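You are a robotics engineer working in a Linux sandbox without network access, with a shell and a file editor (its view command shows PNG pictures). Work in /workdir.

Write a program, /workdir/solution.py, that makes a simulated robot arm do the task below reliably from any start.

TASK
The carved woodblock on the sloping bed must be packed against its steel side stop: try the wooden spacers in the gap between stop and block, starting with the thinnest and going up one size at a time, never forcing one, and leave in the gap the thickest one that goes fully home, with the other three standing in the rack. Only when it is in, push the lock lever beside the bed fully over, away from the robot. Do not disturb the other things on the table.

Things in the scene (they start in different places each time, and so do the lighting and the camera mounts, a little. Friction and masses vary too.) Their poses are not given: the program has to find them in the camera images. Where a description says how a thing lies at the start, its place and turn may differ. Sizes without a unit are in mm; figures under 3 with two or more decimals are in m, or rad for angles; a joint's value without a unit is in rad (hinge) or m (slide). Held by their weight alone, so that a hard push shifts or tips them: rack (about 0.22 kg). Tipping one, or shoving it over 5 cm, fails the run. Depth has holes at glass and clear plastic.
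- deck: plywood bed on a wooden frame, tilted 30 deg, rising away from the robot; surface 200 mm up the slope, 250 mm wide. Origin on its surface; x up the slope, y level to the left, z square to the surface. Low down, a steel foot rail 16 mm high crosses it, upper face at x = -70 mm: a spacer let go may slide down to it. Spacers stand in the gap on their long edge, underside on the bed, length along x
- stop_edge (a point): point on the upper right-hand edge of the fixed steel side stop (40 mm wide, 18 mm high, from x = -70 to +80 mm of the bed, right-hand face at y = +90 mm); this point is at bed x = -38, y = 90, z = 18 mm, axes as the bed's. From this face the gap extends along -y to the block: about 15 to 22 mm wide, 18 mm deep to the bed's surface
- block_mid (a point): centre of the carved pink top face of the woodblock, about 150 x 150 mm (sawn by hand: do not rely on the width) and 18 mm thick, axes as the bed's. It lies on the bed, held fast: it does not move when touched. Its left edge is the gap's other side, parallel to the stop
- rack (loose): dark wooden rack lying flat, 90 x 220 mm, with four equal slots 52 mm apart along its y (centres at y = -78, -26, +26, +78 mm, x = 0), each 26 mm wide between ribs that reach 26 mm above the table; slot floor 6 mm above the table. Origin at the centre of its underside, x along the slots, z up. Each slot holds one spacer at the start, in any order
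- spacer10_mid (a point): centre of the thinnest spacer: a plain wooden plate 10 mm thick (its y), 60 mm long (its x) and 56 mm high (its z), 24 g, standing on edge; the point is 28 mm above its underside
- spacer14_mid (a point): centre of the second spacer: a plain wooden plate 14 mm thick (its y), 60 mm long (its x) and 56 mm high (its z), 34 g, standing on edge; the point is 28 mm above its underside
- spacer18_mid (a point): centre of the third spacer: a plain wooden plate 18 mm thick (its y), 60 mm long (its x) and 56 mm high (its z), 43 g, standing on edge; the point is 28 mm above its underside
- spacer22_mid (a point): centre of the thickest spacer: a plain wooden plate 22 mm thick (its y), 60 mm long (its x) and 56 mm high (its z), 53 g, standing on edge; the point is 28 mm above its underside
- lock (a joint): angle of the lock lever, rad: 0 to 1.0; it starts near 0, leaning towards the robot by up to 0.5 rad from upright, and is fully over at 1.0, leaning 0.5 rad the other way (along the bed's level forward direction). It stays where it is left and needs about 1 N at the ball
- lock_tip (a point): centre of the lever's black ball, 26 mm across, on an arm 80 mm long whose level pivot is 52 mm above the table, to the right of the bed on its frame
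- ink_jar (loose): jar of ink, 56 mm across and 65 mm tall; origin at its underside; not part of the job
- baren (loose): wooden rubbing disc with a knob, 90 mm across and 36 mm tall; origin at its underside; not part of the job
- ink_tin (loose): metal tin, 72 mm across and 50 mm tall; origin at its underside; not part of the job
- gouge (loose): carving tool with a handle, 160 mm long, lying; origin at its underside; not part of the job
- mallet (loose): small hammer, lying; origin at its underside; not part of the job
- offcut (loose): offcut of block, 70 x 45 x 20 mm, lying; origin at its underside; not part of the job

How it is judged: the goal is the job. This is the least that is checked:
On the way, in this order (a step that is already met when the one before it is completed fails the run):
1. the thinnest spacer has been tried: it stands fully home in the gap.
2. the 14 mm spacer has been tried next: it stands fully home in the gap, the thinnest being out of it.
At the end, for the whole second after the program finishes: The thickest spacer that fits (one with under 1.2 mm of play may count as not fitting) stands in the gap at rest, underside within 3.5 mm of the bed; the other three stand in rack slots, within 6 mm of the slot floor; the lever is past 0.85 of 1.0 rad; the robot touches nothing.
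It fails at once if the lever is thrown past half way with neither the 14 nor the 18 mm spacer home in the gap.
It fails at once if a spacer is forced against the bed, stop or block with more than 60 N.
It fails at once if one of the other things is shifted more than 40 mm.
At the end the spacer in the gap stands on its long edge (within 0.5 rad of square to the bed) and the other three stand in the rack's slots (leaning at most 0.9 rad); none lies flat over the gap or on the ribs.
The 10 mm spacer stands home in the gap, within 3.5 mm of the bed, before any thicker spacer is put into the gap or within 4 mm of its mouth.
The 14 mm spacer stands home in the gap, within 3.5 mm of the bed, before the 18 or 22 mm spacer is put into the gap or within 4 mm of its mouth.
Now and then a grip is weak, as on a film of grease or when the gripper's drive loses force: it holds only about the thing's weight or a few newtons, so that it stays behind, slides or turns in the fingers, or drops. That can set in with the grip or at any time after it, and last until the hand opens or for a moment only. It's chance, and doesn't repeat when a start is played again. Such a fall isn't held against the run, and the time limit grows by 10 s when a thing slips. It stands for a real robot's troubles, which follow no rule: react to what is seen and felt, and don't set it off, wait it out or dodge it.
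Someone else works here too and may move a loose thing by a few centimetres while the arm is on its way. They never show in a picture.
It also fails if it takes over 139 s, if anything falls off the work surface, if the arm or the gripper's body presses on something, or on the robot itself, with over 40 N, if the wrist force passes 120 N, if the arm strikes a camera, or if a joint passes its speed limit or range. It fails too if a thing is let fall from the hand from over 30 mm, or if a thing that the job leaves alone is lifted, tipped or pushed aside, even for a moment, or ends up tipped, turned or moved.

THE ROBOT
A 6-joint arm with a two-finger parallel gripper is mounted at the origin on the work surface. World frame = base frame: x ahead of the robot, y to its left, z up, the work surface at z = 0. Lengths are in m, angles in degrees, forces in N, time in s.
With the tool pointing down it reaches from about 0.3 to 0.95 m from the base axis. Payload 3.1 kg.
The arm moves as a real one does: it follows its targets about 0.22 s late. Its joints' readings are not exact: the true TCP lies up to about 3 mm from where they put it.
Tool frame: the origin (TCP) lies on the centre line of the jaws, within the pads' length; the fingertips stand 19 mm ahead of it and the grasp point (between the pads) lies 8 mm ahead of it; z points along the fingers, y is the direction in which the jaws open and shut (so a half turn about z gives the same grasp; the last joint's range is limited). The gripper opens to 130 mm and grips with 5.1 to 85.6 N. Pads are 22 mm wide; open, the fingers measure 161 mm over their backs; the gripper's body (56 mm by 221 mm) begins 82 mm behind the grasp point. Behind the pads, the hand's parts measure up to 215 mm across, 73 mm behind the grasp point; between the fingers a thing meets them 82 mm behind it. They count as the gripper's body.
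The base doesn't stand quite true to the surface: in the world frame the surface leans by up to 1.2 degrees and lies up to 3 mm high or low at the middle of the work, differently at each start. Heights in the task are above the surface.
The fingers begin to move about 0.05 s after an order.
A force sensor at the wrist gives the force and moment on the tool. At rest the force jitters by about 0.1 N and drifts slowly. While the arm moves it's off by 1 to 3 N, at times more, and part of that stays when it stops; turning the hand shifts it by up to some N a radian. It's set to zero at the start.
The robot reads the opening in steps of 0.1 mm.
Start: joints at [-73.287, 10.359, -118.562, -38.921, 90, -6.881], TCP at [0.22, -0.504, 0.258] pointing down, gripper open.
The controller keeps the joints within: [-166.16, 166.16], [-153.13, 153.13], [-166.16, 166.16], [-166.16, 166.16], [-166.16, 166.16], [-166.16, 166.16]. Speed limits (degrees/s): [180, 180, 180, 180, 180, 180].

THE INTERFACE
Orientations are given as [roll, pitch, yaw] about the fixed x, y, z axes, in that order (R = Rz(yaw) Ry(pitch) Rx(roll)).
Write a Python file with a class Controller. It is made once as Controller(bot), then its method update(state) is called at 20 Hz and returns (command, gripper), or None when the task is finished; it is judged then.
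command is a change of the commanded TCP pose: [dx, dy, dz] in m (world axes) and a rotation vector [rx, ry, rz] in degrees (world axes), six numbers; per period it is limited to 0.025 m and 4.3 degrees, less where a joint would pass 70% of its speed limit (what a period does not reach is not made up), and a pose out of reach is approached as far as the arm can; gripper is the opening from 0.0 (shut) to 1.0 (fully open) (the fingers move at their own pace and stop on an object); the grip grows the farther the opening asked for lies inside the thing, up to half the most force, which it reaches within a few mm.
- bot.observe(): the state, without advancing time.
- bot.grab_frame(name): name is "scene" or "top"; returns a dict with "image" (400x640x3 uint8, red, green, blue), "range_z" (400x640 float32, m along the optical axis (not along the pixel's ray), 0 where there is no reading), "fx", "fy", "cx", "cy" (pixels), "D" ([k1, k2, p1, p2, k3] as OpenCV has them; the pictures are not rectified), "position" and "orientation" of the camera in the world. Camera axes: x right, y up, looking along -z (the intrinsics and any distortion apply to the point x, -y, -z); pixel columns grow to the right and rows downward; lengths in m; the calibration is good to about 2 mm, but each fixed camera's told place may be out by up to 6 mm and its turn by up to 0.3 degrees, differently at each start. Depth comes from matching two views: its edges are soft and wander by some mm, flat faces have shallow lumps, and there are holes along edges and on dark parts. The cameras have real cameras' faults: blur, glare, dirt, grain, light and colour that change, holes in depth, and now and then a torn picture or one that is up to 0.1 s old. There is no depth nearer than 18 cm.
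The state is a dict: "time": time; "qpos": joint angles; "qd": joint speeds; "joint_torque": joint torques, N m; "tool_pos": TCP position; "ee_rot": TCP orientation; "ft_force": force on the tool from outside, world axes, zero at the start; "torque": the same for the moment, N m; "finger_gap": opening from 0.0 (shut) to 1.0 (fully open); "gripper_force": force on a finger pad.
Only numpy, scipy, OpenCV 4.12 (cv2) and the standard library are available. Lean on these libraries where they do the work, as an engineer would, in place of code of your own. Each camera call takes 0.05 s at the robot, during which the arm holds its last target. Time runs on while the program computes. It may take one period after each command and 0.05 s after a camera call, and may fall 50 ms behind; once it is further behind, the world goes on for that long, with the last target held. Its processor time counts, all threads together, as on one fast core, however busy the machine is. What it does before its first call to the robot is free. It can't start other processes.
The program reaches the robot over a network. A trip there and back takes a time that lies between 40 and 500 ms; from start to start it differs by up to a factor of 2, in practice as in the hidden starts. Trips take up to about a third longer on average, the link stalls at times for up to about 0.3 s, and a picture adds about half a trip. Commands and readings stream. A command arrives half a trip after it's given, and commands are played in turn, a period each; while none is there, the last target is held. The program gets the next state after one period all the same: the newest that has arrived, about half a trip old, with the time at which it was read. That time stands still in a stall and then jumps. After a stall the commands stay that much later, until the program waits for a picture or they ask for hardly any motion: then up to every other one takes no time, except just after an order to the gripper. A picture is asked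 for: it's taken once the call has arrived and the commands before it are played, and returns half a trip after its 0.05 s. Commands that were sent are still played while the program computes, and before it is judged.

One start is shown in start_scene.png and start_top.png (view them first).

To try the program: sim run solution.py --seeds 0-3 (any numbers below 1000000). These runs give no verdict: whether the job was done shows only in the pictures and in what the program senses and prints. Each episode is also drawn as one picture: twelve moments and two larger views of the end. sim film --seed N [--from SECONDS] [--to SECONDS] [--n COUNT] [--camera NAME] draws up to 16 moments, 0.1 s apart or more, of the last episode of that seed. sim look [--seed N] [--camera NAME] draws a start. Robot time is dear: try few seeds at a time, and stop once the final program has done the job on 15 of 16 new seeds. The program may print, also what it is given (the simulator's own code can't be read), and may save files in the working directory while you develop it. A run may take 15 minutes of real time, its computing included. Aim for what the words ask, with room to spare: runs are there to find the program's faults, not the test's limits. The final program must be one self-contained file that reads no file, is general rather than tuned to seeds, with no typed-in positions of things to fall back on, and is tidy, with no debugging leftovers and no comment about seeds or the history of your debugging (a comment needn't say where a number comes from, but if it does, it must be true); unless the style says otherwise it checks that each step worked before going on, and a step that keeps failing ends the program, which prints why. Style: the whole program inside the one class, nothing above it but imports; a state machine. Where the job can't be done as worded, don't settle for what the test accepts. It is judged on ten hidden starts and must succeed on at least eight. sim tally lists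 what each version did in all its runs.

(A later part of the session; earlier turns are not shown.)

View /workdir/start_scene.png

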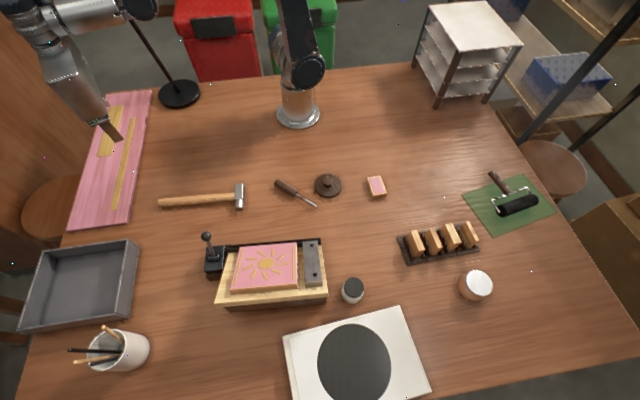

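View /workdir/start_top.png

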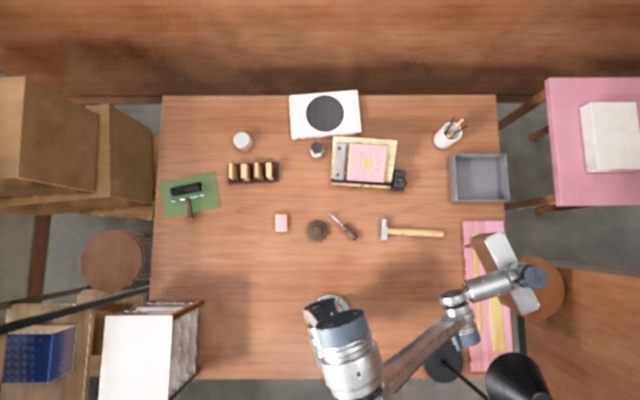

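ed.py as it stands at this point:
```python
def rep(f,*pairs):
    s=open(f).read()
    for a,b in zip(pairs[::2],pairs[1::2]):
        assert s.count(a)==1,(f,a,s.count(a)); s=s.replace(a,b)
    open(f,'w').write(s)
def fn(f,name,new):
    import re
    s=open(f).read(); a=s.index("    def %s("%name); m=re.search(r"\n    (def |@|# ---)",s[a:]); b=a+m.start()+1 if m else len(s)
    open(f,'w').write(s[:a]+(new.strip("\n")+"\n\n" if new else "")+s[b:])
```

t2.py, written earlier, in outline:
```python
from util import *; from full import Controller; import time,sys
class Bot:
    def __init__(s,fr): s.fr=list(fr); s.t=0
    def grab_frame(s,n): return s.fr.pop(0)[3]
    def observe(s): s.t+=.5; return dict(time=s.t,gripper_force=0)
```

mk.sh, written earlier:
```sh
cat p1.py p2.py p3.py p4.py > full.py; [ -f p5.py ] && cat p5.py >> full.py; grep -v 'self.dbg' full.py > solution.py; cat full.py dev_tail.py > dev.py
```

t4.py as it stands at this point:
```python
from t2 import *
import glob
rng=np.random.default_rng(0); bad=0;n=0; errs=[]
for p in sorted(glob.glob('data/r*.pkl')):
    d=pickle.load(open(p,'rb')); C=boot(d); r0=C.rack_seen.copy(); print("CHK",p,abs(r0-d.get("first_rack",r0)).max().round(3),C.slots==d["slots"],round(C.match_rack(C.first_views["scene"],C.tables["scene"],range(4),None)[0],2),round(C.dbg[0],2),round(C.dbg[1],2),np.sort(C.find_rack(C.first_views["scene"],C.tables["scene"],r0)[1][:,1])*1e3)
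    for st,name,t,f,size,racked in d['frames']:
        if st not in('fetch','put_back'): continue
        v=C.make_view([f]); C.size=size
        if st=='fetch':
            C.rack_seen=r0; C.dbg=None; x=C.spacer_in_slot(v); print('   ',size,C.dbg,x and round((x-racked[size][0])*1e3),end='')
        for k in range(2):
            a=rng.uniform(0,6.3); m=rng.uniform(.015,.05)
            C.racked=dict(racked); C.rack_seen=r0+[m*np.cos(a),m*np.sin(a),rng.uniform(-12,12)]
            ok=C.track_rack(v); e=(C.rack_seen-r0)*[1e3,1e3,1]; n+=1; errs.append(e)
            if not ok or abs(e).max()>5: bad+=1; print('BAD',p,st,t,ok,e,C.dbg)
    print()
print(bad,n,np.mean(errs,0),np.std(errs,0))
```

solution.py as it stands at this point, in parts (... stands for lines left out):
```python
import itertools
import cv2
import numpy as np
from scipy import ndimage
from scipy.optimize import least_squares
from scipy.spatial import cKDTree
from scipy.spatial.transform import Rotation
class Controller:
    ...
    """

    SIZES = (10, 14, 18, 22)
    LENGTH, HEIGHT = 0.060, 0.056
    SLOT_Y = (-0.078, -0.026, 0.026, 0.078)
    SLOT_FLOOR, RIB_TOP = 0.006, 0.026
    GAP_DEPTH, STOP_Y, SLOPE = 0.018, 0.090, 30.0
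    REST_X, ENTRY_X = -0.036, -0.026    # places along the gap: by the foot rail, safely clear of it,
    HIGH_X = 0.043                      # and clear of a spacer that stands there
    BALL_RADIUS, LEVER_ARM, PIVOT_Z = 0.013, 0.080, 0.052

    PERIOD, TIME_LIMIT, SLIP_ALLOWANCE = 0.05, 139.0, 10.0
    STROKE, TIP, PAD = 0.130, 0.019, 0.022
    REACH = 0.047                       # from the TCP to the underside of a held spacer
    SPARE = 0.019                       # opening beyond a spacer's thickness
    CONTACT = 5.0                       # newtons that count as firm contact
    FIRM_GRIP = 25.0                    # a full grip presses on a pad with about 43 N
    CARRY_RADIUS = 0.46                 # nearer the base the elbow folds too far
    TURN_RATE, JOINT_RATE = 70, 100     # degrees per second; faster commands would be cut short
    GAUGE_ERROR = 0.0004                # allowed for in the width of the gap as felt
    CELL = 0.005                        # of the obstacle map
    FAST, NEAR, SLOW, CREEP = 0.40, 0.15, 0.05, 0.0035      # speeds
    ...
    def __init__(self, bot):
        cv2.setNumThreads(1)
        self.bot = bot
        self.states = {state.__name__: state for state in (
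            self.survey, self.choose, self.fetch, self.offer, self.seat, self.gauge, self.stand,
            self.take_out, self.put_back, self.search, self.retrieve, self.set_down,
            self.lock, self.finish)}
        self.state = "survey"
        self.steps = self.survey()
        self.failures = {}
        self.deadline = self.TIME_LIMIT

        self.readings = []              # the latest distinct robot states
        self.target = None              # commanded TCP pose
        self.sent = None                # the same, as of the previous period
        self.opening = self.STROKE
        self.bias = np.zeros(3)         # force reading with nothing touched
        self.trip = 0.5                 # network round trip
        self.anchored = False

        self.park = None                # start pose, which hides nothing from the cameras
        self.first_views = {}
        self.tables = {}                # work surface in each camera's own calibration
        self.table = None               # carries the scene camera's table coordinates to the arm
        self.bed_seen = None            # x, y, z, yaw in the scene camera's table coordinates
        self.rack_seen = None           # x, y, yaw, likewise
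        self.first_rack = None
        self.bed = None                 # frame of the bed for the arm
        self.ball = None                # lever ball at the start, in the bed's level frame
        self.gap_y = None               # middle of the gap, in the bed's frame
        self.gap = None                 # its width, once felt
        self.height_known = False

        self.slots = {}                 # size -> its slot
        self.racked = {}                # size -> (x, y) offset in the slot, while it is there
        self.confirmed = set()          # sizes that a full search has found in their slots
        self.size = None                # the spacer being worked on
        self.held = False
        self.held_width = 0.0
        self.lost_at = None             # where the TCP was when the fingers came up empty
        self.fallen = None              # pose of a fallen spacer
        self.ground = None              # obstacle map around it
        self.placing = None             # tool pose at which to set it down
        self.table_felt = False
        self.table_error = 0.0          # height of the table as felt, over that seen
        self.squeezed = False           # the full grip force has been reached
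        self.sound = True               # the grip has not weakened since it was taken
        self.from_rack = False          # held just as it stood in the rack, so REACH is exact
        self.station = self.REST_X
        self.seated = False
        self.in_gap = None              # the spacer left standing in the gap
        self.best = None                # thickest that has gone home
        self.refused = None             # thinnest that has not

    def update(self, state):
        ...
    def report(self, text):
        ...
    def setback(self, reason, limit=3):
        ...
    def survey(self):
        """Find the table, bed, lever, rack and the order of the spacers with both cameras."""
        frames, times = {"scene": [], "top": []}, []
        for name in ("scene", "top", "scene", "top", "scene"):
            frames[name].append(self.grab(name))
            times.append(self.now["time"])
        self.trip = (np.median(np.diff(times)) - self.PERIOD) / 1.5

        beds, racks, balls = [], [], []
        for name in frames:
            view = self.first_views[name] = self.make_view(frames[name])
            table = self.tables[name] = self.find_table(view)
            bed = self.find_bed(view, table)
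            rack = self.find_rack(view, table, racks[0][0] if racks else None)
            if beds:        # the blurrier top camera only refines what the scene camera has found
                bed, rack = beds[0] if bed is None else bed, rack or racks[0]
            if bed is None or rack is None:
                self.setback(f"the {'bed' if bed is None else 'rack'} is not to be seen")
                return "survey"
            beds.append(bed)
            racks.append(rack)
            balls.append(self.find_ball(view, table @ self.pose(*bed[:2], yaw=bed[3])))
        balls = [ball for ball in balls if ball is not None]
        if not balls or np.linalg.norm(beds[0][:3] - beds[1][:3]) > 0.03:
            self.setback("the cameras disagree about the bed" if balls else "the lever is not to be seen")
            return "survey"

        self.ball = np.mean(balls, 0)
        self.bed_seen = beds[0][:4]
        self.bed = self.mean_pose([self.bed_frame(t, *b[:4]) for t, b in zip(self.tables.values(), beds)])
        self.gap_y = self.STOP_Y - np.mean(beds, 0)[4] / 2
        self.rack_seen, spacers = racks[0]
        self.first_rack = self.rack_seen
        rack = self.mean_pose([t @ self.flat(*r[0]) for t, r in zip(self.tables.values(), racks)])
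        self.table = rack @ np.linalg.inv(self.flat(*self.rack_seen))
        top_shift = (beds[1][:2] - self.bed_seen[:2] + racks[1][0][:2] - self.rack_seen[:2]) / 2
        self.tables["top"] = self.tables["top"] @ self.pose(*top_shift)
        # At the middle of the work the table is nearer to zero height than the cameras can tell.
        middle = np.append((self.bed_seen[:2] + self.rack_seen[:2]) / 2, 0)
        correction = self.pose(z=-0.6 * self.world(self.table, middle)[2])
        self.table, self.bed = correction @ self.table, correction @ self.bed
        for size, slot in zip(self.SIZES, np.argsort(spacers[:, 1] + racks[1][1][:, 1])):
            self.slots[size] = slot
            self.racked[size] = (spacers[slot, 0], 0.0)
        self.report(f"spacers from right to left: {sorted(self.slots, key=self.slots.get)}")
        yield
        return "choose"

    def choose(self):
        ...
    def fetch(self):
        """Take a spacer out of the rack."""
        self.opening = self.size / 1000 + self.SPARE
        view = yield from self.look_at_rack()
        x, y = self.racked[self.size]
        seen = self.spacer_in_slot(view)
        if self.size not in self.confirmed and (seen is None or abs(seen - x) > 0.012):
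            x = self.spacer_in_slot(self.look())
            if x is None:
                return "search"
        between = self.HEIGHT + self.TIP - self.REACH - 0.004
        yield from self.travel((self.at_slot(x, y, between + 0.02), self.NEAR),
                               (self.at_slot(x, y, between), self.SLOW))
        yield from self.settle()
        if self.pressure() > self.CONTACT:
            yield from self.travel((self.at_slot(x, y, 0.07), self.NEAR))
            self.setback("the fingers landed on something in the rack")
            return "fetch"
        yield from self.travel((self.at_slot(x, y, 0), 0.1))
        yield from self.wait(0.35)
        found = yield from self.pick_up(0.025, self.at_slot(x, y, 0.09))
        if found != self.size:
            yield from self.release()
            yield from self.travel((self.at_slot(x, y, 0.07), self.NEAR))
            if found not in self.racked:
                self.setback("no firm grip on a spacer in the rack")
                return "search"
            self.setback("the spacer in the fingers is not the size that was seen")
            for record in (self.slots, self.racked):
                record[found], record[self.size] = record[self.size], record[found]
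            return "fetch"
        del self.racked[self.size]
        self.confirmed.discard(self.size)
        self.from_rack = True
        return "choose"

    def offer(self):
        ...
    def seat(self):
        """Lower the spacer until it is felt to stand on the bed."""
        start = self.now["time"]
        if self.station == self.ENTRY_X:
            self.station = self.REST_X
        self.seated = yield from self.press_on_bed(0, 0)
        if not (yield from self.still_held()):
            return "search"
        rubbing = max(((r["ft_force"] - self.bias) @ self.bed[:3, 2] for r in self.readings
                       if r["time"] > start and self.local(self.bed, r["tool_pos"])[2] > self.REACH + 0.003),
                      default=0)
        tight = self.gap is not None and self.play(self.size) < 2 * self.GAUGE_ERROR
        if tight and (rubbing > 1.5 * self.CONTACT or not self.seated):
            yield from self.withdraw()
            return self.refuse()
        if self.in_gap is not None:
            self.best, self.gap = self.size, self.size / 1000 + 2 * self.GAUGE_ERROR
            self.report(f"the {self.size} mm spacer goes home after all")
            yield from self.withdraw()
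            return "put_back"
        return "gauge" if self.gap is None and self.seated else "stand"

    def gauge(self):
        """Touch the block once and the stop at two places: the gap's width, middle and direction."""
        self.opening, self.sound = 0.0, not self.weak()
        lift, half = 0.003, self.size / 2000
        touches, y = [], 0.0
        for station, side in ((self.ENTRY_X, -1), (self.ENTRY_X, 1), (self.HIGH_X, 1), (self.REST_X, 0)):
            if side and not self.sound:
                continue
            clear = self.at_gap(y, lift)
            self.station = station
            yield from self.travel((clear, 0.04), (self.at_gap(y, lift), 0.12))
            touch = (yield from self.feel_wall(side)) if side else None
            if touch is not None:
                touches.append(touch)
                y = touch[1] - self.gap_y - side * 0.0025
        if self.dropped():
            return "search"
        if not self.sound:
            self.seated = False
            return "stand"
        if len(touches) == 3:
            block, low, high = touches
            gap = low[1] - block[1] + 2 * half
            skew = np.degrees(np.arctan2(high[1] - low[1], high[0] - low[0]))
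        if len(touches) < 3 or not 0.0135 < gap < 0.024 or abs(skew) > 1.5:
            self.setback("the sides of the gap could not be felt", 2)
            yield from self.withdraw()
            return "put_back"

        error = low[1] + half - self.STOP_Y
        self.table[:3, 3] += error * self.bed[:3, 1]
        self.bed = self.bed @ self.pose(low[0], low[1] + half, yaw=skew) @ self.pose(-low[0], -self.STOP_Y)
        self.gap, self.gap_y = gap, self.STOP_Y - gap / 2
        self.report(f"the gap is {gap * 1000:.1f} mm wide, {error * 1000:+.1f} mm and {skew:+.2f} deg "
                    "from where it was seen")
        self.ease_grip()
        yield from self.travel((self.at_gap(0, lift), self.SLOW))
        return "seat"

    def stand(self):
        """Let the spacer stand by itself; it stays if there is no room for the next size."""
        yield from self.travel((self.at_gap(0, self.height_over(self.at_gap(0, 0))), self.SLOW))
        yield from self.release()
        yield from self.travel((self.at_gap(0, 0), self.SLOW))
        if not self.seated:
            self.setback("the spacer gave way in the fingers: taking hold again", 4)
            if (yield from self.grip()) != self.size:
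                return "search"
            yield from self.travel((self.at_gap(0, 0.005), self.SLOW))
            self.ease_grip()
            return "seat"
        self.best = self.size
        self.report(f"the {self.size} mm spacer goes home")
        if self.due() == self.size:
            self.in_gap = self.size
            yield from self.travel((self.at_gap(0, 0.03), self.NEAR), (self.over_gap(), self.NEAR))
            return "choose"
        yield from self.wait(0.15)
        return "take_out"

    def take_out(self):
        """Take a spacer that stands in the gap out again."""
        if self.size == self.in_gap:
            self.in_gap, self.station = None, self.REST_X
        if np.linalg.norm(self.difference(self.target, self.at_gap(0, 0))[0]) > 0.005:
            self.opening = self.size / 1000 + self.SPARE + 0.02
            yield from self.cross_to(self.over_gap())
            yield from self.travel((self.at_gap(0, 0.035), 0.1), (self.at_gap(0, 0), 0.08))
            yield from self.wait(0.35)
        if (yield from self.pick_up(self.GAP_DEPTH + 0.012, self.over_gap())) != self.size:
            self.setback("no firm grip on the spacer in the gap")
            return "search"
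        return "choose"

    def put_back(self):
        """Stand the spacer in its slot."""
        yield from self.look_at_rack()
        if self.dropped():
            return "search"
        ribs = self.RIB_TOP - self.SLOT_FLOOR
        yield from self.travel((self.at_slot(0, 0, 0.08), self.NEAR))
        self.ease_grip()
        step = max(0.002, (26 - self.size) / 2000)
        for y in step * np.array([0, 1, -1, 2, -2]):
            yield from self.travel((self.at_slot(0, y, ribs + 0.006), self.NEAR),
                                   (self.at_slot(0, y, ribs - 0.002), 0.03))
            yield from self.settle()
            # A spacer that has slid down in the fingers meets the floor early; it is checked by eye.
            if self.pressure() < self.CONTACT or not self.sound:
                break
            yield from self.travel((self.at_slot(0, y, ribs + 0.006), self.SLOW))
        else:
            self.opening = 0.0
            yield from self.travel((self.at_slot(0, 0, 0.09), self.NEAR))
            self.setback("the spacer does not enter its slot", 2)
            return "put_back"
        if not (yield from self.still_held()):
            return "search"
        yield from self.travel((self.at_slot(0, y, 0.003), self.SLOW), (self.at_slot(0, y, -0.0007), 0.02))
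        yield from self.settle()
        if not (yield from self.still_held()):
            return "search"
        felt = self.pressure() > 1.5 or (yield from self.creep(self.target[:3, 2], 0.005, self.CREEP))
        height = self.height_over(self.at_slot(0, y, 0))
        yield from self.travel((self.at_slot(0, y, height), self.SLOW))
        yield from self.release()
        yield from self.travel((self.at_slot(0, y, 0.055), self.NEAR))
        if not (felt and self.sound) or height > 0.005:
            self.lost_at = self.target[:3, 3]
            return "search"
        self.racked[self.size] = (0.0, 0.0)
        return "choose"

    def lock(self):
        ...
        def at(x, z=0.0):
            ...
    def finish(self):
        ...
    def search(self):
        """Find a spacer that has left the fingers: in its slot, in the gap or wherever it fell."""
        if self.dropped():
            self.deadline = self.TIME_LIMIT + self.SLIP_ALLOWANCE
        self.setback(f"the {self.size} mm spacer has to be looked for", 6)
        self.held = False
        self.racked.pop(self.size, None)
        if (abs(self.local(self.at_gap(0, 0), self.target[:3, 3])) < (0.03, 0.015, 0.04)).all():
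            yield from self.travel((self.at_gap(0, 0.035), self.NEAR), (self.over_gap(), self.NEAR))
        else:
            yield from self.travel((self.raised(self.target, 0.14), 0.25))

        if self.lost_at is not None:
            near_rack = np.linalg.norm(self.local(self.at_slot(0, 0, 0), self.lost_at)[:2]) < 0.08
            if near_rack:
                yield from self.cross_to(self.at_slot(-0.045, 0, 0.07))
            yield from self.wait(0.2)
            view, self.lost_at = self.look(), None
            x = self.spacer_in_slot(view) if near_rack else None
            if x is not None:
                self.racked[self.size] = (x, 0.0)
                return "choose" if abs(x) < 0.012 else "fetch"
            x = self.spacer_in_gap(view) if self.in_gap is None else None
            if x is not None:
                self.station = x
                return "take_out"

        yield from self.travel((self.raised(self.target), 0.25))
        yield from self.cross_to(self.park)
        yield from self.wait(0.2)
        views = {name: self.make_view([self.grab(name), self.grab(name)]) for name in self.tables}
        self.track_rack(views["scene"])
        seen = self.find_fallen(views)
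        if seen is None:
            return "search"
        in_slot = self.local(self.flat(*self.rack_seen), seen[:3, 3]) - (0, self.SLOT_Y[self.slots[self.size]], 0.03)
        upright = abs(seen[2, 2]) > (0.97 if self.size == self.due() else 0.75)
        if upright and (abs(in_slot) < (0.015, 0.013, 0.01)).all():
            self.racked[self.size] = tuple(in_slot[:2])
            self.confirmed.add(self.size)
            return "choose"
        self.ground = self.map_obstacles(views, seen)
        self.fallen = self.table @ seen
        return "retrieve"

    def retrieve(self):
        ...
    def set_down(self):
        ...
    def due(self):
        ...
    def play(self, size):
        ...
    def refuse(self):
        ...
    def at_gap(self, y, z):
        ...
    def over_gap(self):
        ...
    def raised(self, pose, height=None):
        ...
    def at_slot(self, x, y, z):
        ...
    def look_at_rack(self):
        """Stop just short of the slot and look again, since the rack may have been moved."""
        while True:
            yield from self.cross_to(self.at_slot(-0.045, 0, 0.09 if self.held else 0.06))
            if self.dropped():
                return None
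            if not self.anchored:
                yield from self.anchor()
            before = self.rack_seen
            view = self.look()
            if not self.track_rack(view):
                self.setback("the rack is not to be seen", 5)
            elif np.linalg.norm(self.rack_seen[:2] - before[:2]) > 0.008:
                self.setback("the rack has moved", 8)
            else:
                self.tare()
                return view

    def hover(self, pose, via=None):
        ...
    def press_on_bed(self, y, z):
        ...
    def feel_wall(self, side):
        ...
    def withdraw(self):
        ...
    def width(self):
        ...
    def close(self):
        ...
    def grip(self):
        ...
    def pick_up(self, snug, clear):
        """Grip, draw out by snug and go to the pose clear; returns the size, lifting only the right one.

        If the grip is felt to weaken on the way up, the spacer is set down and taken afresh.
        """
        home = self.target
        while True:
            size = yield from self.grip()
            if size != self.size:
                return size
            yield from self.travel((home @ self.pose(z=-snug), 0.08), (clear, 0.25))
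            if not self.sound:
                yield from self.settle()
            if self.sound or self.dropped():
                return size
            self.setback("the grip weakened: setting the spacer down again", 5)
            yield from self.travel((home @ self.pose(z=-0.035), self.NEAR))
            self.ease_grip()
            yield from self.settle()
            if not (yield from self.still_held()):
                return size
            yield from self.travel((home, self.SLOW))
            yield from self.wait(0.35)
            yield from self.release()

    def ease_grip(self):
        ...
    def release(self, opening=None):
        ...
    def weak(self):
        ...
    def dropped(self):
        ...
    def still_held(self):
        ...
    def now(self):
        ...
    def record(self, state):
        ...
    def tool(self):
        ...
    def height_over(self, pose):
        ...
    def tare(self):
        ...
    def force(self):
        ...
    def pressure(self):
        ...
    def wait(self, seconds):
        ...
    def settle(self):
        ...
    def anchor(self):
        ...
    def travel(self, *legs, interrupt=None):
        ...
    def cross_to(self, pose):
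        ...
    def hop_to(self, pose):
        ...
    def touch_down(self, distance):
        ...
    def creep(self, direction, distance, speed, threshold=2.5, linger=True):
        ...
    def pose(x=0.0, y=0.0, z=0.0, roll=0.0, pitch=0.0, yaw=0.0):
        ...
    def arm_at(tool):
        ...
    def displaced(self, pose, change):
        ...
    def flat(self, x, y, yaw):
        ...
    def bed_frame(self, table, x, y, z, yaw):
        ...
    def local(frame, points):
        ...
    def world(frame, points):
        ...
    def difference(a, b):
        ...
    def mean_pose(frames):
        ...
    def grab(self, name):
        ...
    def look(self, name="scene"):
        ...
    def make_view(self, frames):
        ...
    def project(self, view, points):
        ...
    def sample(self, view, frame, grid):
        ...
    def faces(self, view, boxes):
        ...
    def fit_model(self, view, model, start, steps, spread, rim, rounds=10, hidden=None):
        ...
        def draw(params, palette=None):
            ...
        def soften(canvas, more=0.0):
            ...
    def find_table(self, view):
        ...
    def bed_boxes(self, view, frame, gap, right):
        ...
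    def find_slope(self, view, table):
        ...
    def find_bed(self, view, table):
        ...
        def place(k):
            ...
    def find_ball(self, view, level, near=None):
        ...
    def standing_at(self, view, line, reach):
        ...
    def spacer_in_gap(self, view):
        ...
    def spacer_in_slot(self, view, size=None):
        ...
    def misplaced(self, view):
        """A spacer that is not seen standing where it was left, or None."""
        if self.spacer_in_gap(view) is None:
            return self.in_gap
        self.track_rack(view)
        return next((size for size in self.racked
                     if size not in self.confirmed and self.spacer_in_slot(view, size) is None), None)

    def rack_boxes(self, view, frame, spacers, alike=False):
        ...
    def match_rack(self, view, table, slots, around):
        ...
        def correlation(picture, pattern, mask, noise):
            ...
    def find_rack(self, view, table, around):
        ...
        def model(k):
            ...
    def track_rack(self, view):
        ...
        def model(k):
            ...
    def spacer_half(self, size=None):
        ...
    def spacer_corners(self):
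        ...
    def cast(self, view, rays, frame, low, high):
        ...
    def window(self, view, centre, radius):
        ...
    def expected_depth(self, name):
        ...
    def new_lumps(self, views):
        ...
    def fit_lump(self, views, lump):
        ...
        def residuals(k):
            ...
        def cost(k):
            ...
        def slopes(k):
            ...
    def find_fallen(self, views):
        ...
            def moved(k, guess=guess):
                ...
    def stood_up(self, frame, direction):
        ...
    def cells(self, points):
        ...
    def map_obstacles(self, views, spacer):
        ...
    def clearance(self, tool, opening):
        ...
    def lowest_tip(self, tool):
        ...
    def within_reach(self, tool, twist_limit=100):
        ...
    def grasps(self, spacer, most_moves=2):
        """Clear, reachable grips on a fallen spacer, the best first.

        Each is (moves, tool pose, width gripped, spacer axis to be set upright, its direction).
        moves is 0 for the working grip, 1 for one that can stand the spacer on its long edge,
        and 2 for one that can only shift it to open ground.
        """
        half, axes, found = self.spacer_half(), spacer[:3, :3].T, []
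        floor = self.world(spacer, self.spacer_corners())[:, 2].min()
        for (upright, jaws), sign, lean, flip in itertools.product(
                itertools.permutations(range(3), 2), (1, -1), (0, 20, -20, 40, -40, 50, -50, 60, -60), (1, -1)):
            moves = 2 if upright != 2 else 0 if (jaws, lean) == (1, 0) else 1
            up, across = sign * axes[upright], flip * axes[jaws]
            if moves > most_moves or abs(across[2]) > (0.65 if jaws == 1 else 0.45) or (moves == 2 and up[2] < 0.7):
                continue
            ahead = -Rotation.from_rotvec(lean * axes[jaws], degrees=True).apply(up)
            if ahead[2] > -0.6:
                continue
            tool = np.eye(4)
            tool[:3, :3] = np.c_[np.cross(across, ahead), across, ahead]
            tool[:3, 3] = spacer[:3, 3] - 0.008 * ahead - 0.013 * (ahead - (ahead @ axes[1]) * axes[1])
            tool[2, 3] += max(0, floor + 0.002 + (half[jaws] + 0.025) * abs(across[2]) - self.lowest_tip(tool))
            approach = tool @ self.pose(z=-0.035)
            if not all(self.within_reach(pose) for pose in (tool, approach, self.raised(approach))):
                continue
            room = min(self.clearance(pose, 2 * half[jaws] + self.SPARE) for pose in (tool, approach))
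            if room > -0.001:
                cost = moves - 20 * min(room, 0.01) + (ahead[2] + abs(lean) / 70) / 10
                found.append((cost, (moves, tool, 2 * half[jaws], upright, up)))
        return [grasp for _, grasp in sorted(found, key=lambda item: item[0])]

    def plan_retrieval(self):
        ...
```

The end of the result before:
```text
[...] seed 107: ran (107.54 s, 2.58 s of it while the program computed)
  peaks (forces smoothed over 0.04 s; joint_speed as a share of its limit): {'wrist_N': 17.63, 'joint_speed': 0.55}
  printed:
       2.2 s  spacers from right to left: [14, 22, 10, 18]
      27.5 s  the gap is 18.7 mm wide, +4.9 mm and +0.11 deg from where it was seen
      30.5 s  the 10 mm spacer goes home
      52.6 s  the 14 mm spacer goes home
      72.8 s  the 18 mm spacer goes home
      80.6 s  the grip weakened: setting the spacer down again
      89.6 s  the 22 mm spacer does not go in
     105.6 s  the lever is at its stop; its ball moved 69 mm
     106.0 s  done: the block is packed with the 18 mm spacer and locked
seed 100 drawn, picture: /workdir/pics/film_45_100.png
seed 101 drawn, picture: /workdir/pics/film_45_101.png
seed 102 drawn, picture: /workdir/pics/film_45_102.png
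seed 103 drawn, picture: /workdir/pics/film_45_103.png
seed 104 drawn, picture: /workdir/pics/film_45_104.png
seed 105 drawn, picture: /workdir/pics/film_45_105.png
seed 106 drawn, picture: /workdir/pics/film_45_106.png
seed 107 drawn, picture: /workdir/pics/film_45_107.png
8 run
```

```bash
cd /workdir; sim film --seed 103 --from 54 --to 70 --n 12 --camera scene; sim film --seed 105 --from 10 --to 32 --n 12 --camera scene
```

View /workdir/pics/film_45_103.png

View /workdir/pics/film_45_105.png

```text
picture: /workdir/pics/part_0_103.png
picture: /workdir/pics/part_1_105.png
```

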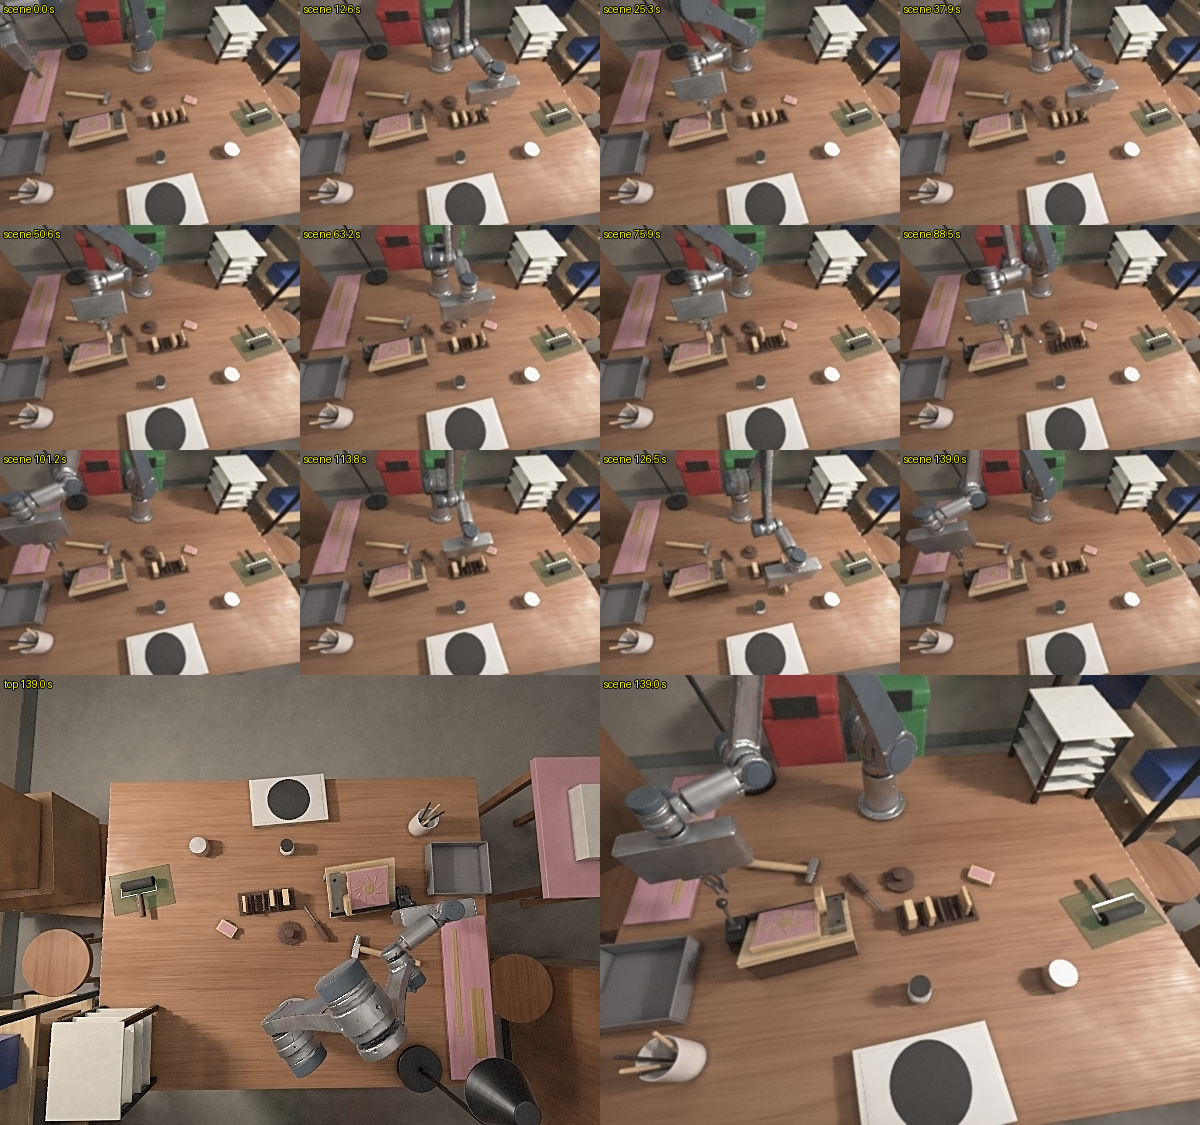

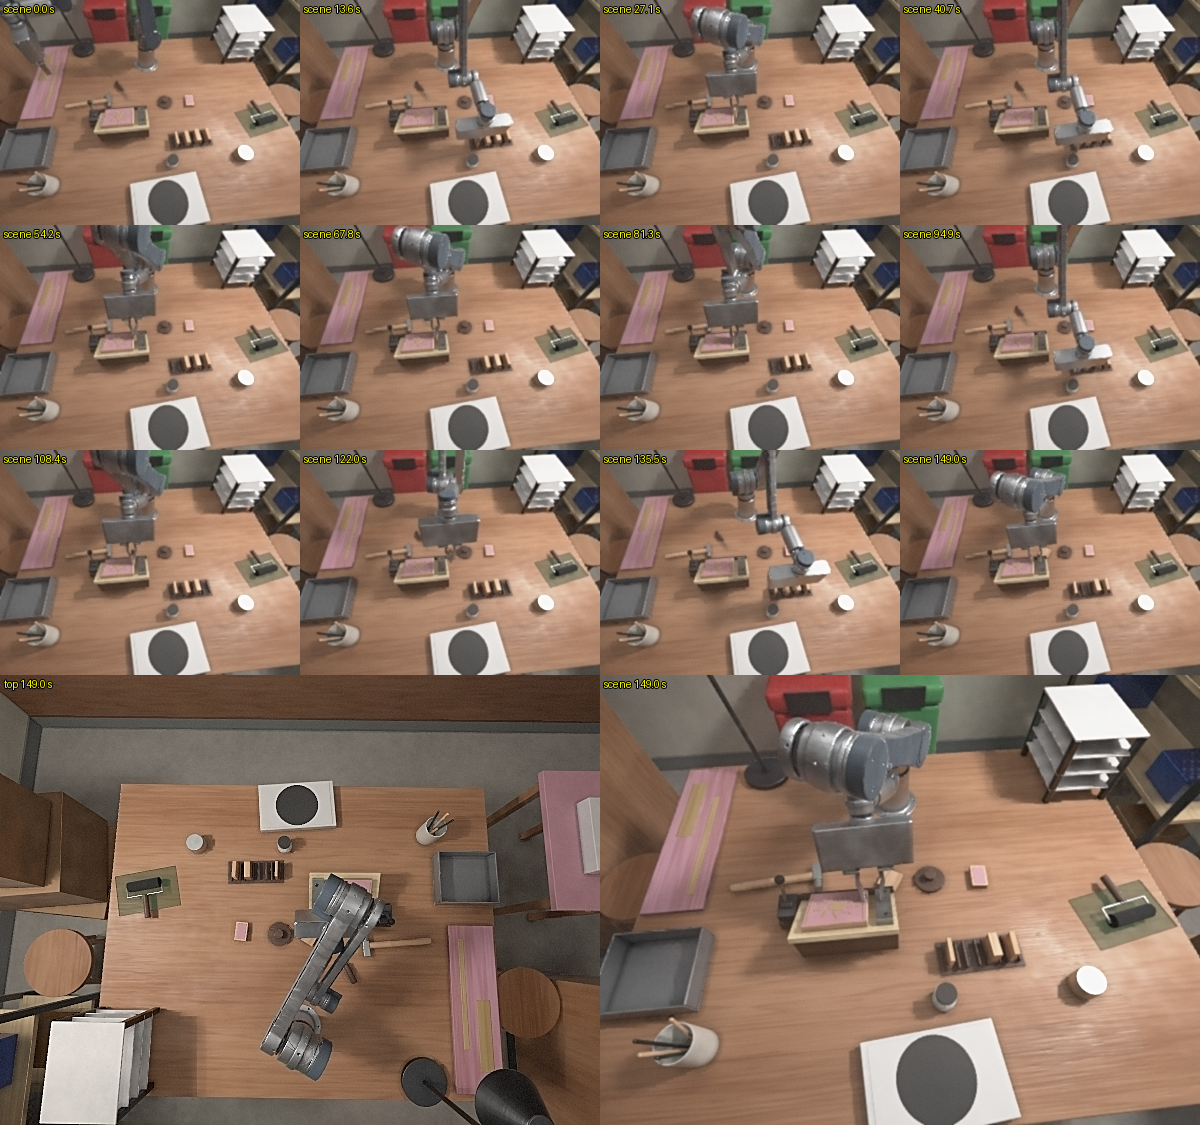

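View /workdir/pics/part_0_103.png

```bash
cd /workdir; cat full.py > sv.py; cat >> sv.py <<'E'
B=Controller
class Controller(B):
    def choose(s):
        yield
        print(s.bed_seen.round(3),s.rack_seen.round(3),s.arm_at(s.at_gap(0,.03))[0].round())
E
sim run sv.py --seeds 105 | tail -3; sim film --seed 103 --from 55.5 --to 60.5 --n 4 --camera scene;  sim film --seed 103 --from 100 --to 101 --n 1 --camera scene
```

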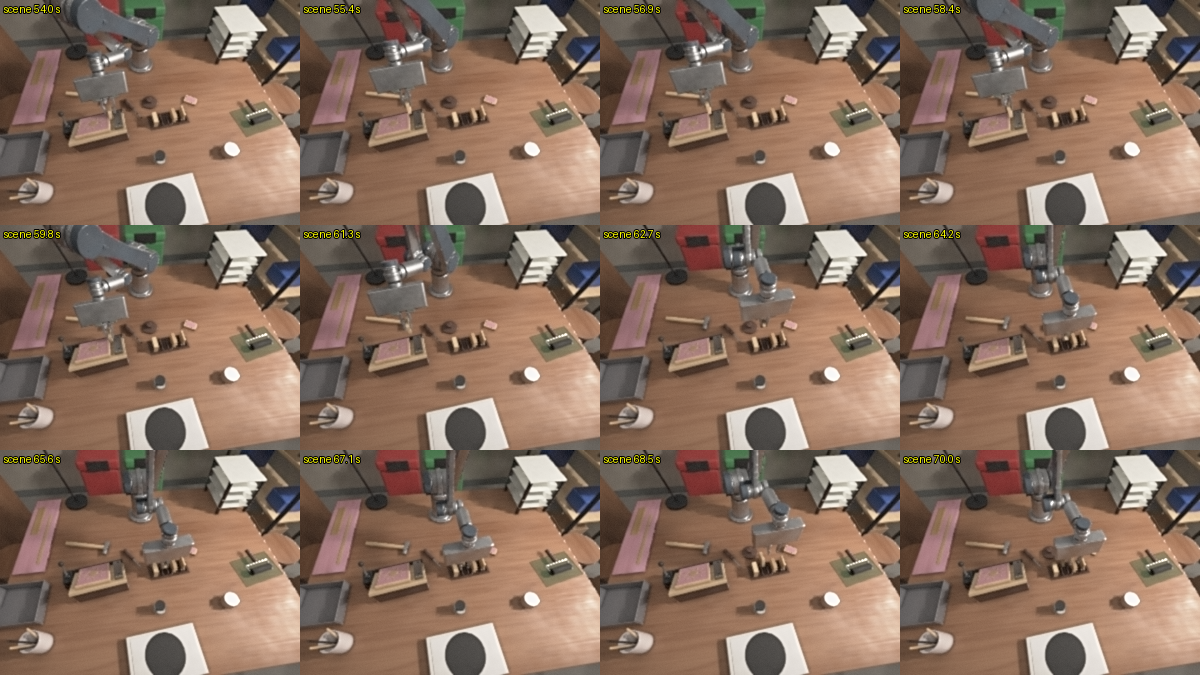

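```text
    [ 0.465 -0.174  0.087  0.531] [0.578 0.177 2.426] [ -30.   72. -175. -183.  104.  -27.]
seed 105 drawn, picture: /workdir/pics/film_46_105.png
1 run
picture: /workdir/pics/part_2_103.png
picture: /workdir/pics/part_3_103.png
```

```bash
cd /workdir; sim film --seed 103 --from 58.6 --to 60.8 --n 4 --camera top; python3 -c "
import cv2,numpy as np
for n in ('2','3','4'): print(cv2.imread(f'pics/part_{n}_103.png').shape)
"; sim film --seed 103 --from 100 --to 101 --n 1 --camera top
```

View /workdir/pics/part_3_103.png

View /workdir/pics/part_2_103.png

```text
picture: /workdir/pics/part_4_103.png
(900, 1200, 3)
(450, 1200, 3)
(900, 1200, 3)
picture: /workdir/pics/part_5_103.png
```

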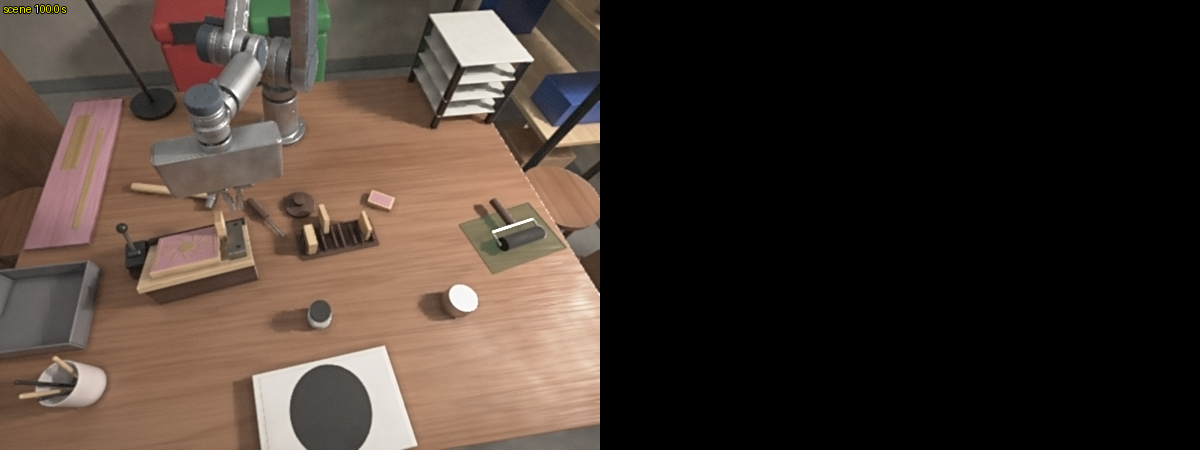

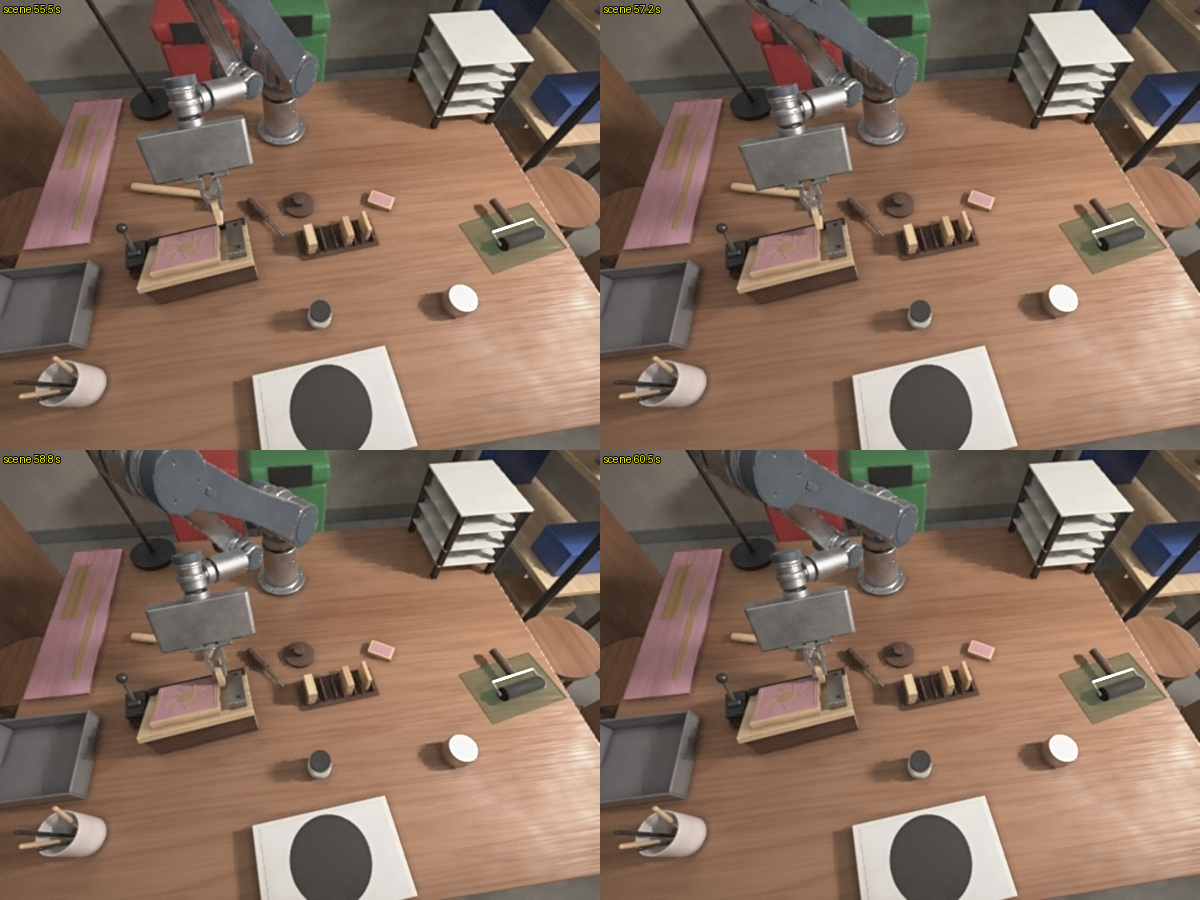

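```bash
cd /workdir; python3 - <<'E'
from ed import *
rep('p1.py',
"""    REST_X, ENTRY_X = -0.036, -0.026    # places along the gap: by the foot rail, safely clear of it,
    HIGH_X = 0.043                      # and clear of a spacer that stands there
""","""    REST_X = -0.036                     # places along the gap: just short of the foot rail,
    ENTRY_X = -0.026                    # safely clear of it,
    SLIPPED_X = -0.015                  # clear of it even if the spacer has turned in the fingers,
    HIGH_X = 0.055                      # and clear of a spacer that stands at any of those
""",
"STROKE, TIP, PAD = 0.130, 0.019, 0.022","STROKE, TIP, GRASP_POINT, PAD = 0.130, 0.019, 0.008, 0.022",
"    REACH = 0.047                       # from the TCP to the underside of a held spacer","    TIP_HEIGHT = 0.028                  # of the fingertips over the underside of a held spacer",
"        self.height_known = False\n","        self.height_known = False\n        self.hold = None                # tool pose in the frame of a held spacer's underside\n",
"so REACH is exact","so hold is exact",
"        for size, slot in zip(self.SIZES","        self.choose_hold()\n        for size, slot in zip(self.SIZES",
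"self.HEIGHT + self.TIP - self.REACH - 0.004","self.HEIGHT - self.TIP_HEIGHT - 0.004",
"""        x, y = self.racked[self.size]
        seen = self.spacer_in_slot(view)
        if self.size not in self.confirmed and (seen is None or abs(seen - x) > 0.012):
            x = self.spacer_in_slot(self.look())
            if x is None:
                return "search"
""","""        missing = self.missing_from_rack(view) and self.missing_from_rack(self.look())
        if missing:
            self.size = missing
            return "search"
        x, y = self.racked[self.size]
        seen = self.spacer_in_slot(view)
        if seen is not None and abs(seen - x) > 0.012:
            x = seen
""",
"            self.station = self.REST_X\n        self.seated","            self.station = self.REST_X if self.sound else self.SLIPPED_X\n        self.seated",
"""self.local(self.bed, r["tool_pos"])[2] > self.REACH + 0.003""","""self.local(self.bed, r["tool_pos"])[2] > self.hold[2, 3] + 0.003""",
"""        touches, y = [], 0.0
        for station, side in ((self.ENTRY_X, -1), (self.ENTRY_X, 1), (self.HIGH_X, 1), (self.REST_X, 0)):
""","""        touches, y, first = [], 0.0, max(self.station, self.ENTRY_X)
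        for station, side in ((first, -1), (first, 1), (first + 0.06, 1), (self.station, 0)):
""",
"""        if not self.seated:
            self.setback("the spacer gave""","""        if self.seated:
            self.best = self.size
            self.report(f"the {self.size} mm spacer goes home")
        if self.station == self.SLIPPED_X:
            return self.check_by_eye()
        if not self.seated:
            self.setback("the spacer gave""",
"""        self.best = self.size
        self.report(f"the {self.size} mm spacer goes home")
        if self.due""","        if self.due",
"""            self.lost_at = self.target[:3, 3]
            return "search"
""","""            return self.check_by_eye()
""",
"""        found = yield from self.pick_up(0.025, self.at_slot(x, y, 0.09))
""","""        while True:
            found = yield from self.grip()
            if found != self.size or (yield from self.lift(self.at_slot(x, y, 0.09), self.at_slot(x, y, 0))):
                break
""",
"""        if (yield from self.pick_up(self.GAP_DEPTH + 0.012, self.over_gap())) != self.size:
            self.setback("no firm grip on the spacer in the gap")
            return "search"
        return "choose\"""","""        if (yield from self.grip()) != self.size:
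            self.setback("no firm grip on the spacer in the gap")
            yield from self.release()
            return "search"
        clear = self.over_gap()
        self.station = max(self.station, self.SLIPPED_X)
        return "choose" if (yield from self.lift(clear, self.at_gap(0, 0))) else self.check_by_eye()""",
"self.at_gap(0, self.height_over(self.at_gap(0, 0)))","self.at_gap(0, self.height_over(self.at_gap(0, 0)))")
fn('p3.py','pick_up','''
    def lift(self, clear, rest):
        """Draw the gripped spacer out and go to the pose clear.

        If the grip is felt to weaken, the spacer is let go at the pose rest, and the result is False.
        """
        yield from self.travel((self.backed(self.target, 0.028), 0.08), (clear, 0.25))
        if not self.sound:
            yield from self.settle()
        if self.sound or self.dropped():
            return True
        self.setback("the grip weakened: setting the spacer down again", 5)
        yield from self.travel((self.backed(rest, 0.035), self.NEAR))
        self.ease_grip()
        yield from self.settle()
        if not (yield from self.still_held()):
            return True
        yield from self.travel((rest, self.SLOW))
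        yield from self.wait(0.35)
        yield from self.release()
        return False
''')
rep('p3.py',"z + self.REACH, roll=180)\n\n    def over","z) @ self.hold\n\n    def over","self.SLOT_FLOOR + z + self.REACH, roll=180)","""self.SLOT_FLOOR + z) @ self.hold

    def before_slot(self):
        \"\"\"Just short of the slot, where the hand hides none of the rack from the scene camera.\"\"\"
        return self.at_slot(-0.045 + 0.12 * self.hold[0, 2], 0, 0.09 if self.held else 0.06)

    def upward(self, tool):
        \"\"\"Direction of the height of a spacer held at a tool pose.\"\"\"
        return tool[:3, :3] @ self.hold[2, :3]

    def backed(self, tool, distance):
        return self.pose(*distance * self.upward(tool)) @ tool""",
"self.cross_to(self.at_slot(-0.045, 0, 0.09 if self.held else 0.06))","self.cross_to(self.before_slot())",
"pose = pose @ self.pose(z=-0.005)","pose = self.backed(pose, 0.005)",
"self.local(self.at_gap(y, 0.01), self.target[:3, 3])[2] < -0.002","self.local(self.bed, self.target[:3, 3])[2] > self.hold[2, 3] + 0.012",
"self.target @ self.pose(z=0.004), self.SLOW)]      #","self.backed(self.target, -0.004), self.SLOW)]      #",
'''"""How far the TCP is short of a tool pose, along the fingers."""
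        return -self.local(pose, self.now["tool_pos"])[2]''','''"""How far the TCP is above a tool pose, along the spacer's height."""
        return (self.now["tool_pos"] - pose[:3, 3]) @ self.upward(pose)''',
'''"""Force pushing back along the fingers."""
        return -(self.force() @ self.target[:3, 2])''','''"""Force pushing up along the spacer's height."""
        return self.force() @ self.upward(self.target)''',
"    def at_gap(",'''    def check_by_eye(self):
        """A spacer that may have slid in the fingers has been let go here: see how it stands."""
        self.lost_at = self.target[:3, 3]
        return "search"

    def choose_hold(self):
        """Grip the spacers squarely, or with just the lean that keeps the elbow open at a near bed."""
        for lean in range(0, 31, 3):
            corner = self.PAD / 2 * (np.cos(np.radians(lean)) + np.sin(np.radians(lean)))
            self.hold = self.pose(z=self.TIP_HEIGHT + corner, pitch=lean) @ self.pose(z=self.GRASP_POINT, roll=180)
            if all((self.arm_at(self.at_gap(0, z))[0][2:4] > (-159, -150)).all() for z in (0, 0.035)):
                return
        raise RuntimeError("the bed is too near to be reached")

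    def at_gap(''',
"pose[2, 2] > self.target[2, 2] else","pose[0, 2] > self.target[0, 2] else")
rep('p2.py',"self.cross_to(self.at_slot(-0.045, 0, 0.07))","self.cross_to(self.before_slot())",
"np.linalg.norm(self.local(self.at_slot(0, 0, 0), self.lost_at)[:2])","np.linalg.norm(self.at_slot(0, 0, 0)[:2, 3] - self.lost_at[:2])",
"        if (abs(self.local(self.at_gap(0, 0), self.target[:3, 3])) < (0.03, 0.015, 0.04)).all():","        from_gap = self.difference(self.at_gap(0, 0), self.target)[0] @ self.bed[:3, :3]\n        if (abs(from_gap) < (0.03, 0.015, 0.04)).all():",
"""                return "choose" if abs(x) < 0.012 else "fetch\"""","""                return "choose" if abs(x) < 0.014 else "fetch\"""",
"""            if x is not None:
                self.station = x
""","""            if x is not None and self.size == self.best == self.due() and x < self.SLIPPED_X + 0.004:
                self.in_gap = self.size
                return "choose"
            if x is not None:
                self.station = x
""")
rep('p5.py',"""            tool[:3, 3] = spacer[:3, 3] - 0.008 * ahead - 0.013 * (ahead - (ahead @ axes[1]) * axes[1])
""","""            if moves == 0:      # a little high, so that the spacer is sure to meet what it is lowered onto
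                tool[:3, 3] = spacer[:3, 3] - (half[2] - 0.002) * up
                tool = tool @ self.pose(roll=180) @ self.hold
            else:
                in_plate = ahead - (ahead @ axes[1]) * axes[1]
                tool[:3, 3] = spacer[:3, 3] - self.GRASP_POINT * ahead - 0.013 * in_plate
""")
rep('p4.py',"""        self.track_rack(view)
        return next(""","""        self.track_rack(view)
        return self.missing_from_rack(view)

    def missing_from_rack(self, view):
        return next(""")
E
sh mk.sh; grep -n 'REACH\|pick_up' solution.py; awk 'length>120{print FILENAME": "FNR}' solution.py; python3 - <<'E' | grep -v right
from t2 import *
import glob
for p in sorted(glob.glob('data/r*.pkl')):
    d=pickle.load(open(p,'rb')); C=boot(d); o=[]
    for f in d['frames']:
        if f[0]=='fetch': C.size=f[4]; C.racked=f[5]; o.append(C.missing_from_rack(C.make_view([f[3]])))
    print(o,np.degrees(np.arcsin(-C.hold[0,2])).round(),end=' | \n')
# joint ranges over the carry paths for extreme layouts
worst=[]
for bx,by,yaw,rx,ry,ryaw in __import__('itertools').product((.44,.5,.64),(-.1,-.32),(-13,13),(.38,.62),(.14,.34),(-13,13)):
    if np.hypot(rx,ry)<.42: rx=.41
    C=Controller(None); C.gap_y=.081; C.table=np.eye(4); C.bed=C.bed_frame(C.table,bx,by,.085,yaw); C.choose_hold(); C.rack_seen=np.array([rx,ry,ryaw]); C.size=10; C.slots={10:0}
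    C.target=C.pose(.22,-.504,.258,180,0,-66.4); Q=[]
    lev=C.pose(bx,by,yaw=yaw)@C.pose(-.135,-.145,.19,roll=180)
    for g in (C.before_slot(),C.at_slot(0,0,.09),C.over_gap(),C.before_slot(),lev,C.over_gap(),lev):
        for _ in C.cross_to(g): Q.append(C.arm_at(C.target)[0])
    Q=np.array(Q); worst.append((Q[:,2].min().round(),Q[:,3].min().round(),(abs(np.diff(Q,axis=0)).max()*20).round(),bx,by,yaw,rx,ry,np.degrees(np.arcsin(-C.hold[0,2])).round()))
for w in sorted(worst)[:24:3]: print(w)
print(np.array(worst).max(0),np.array(worst).min(0))
E
```

```text
[None, None, None, None] -0.0 | 
[None, None] -0.0 | 
[None] -0.0 | 
[None, None, None, None] -0.0 | 
[None, None, None, None, None] -0.0 | 
[None, None, None, None] -0.0 | 
[None, None, None, None] 3.0 | 
[None, None, None] -0.0 | 
[None, None, None, None] -0.0 | 
[None, None, None, None] -0.0 | 
[None, None] -0.0 | 
[] -0.0 | 
[None, None, None, None] 3.0 | 
[None] -0.0 | 
[] 6.0 | 
[None, None, None] -0.0 | 
[None, None, None, None] -0.0 | 
[None, None, None, None] -0.0 | 
[None, None, None] 3.0 | 
[None, None, None] 6.0 | 
[] -0.0 | 
(-159.0, -126.0, 101.0, 0.5, -0.32, -13, 0.41, 0.14, -0.0)
(-159.0, -108.0, 96.0, 0.64, -0.32, -13, 0.41, 0.14, -0.0)
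(-158.0, -93.0, 95.0, 0.44, -0.32, 13, 0.41, 0.14, 3.0)
(-157.0, -114.0, 99.0, 0.5, -0.1, -13, 0.62, 0.14, 9.0)
(-157.0, -114.0, 100.0, 0.5, -0.1, -13, 0.38, 0.34, 9.0)
(-156.0, -108.0, 97.0, 0.44, -0.32, -13, 0.38, 0.34, 9.0)
(-156.0, -108.0, 97.0, 0.44, -0.32, -13, 0.62, 0.34, 9.0)
(-156.0, -108.0, 98.0, 0.44, -0.32, -13, 0.62, 0.14, 9.0)
[-135.    -63.    101.      0.64   -0.1    13.      0.62    0.34   30.  ] [-159.   -126.     80.      0.44   -0.32  -13.      0.38    0.14   -0.  ]
```

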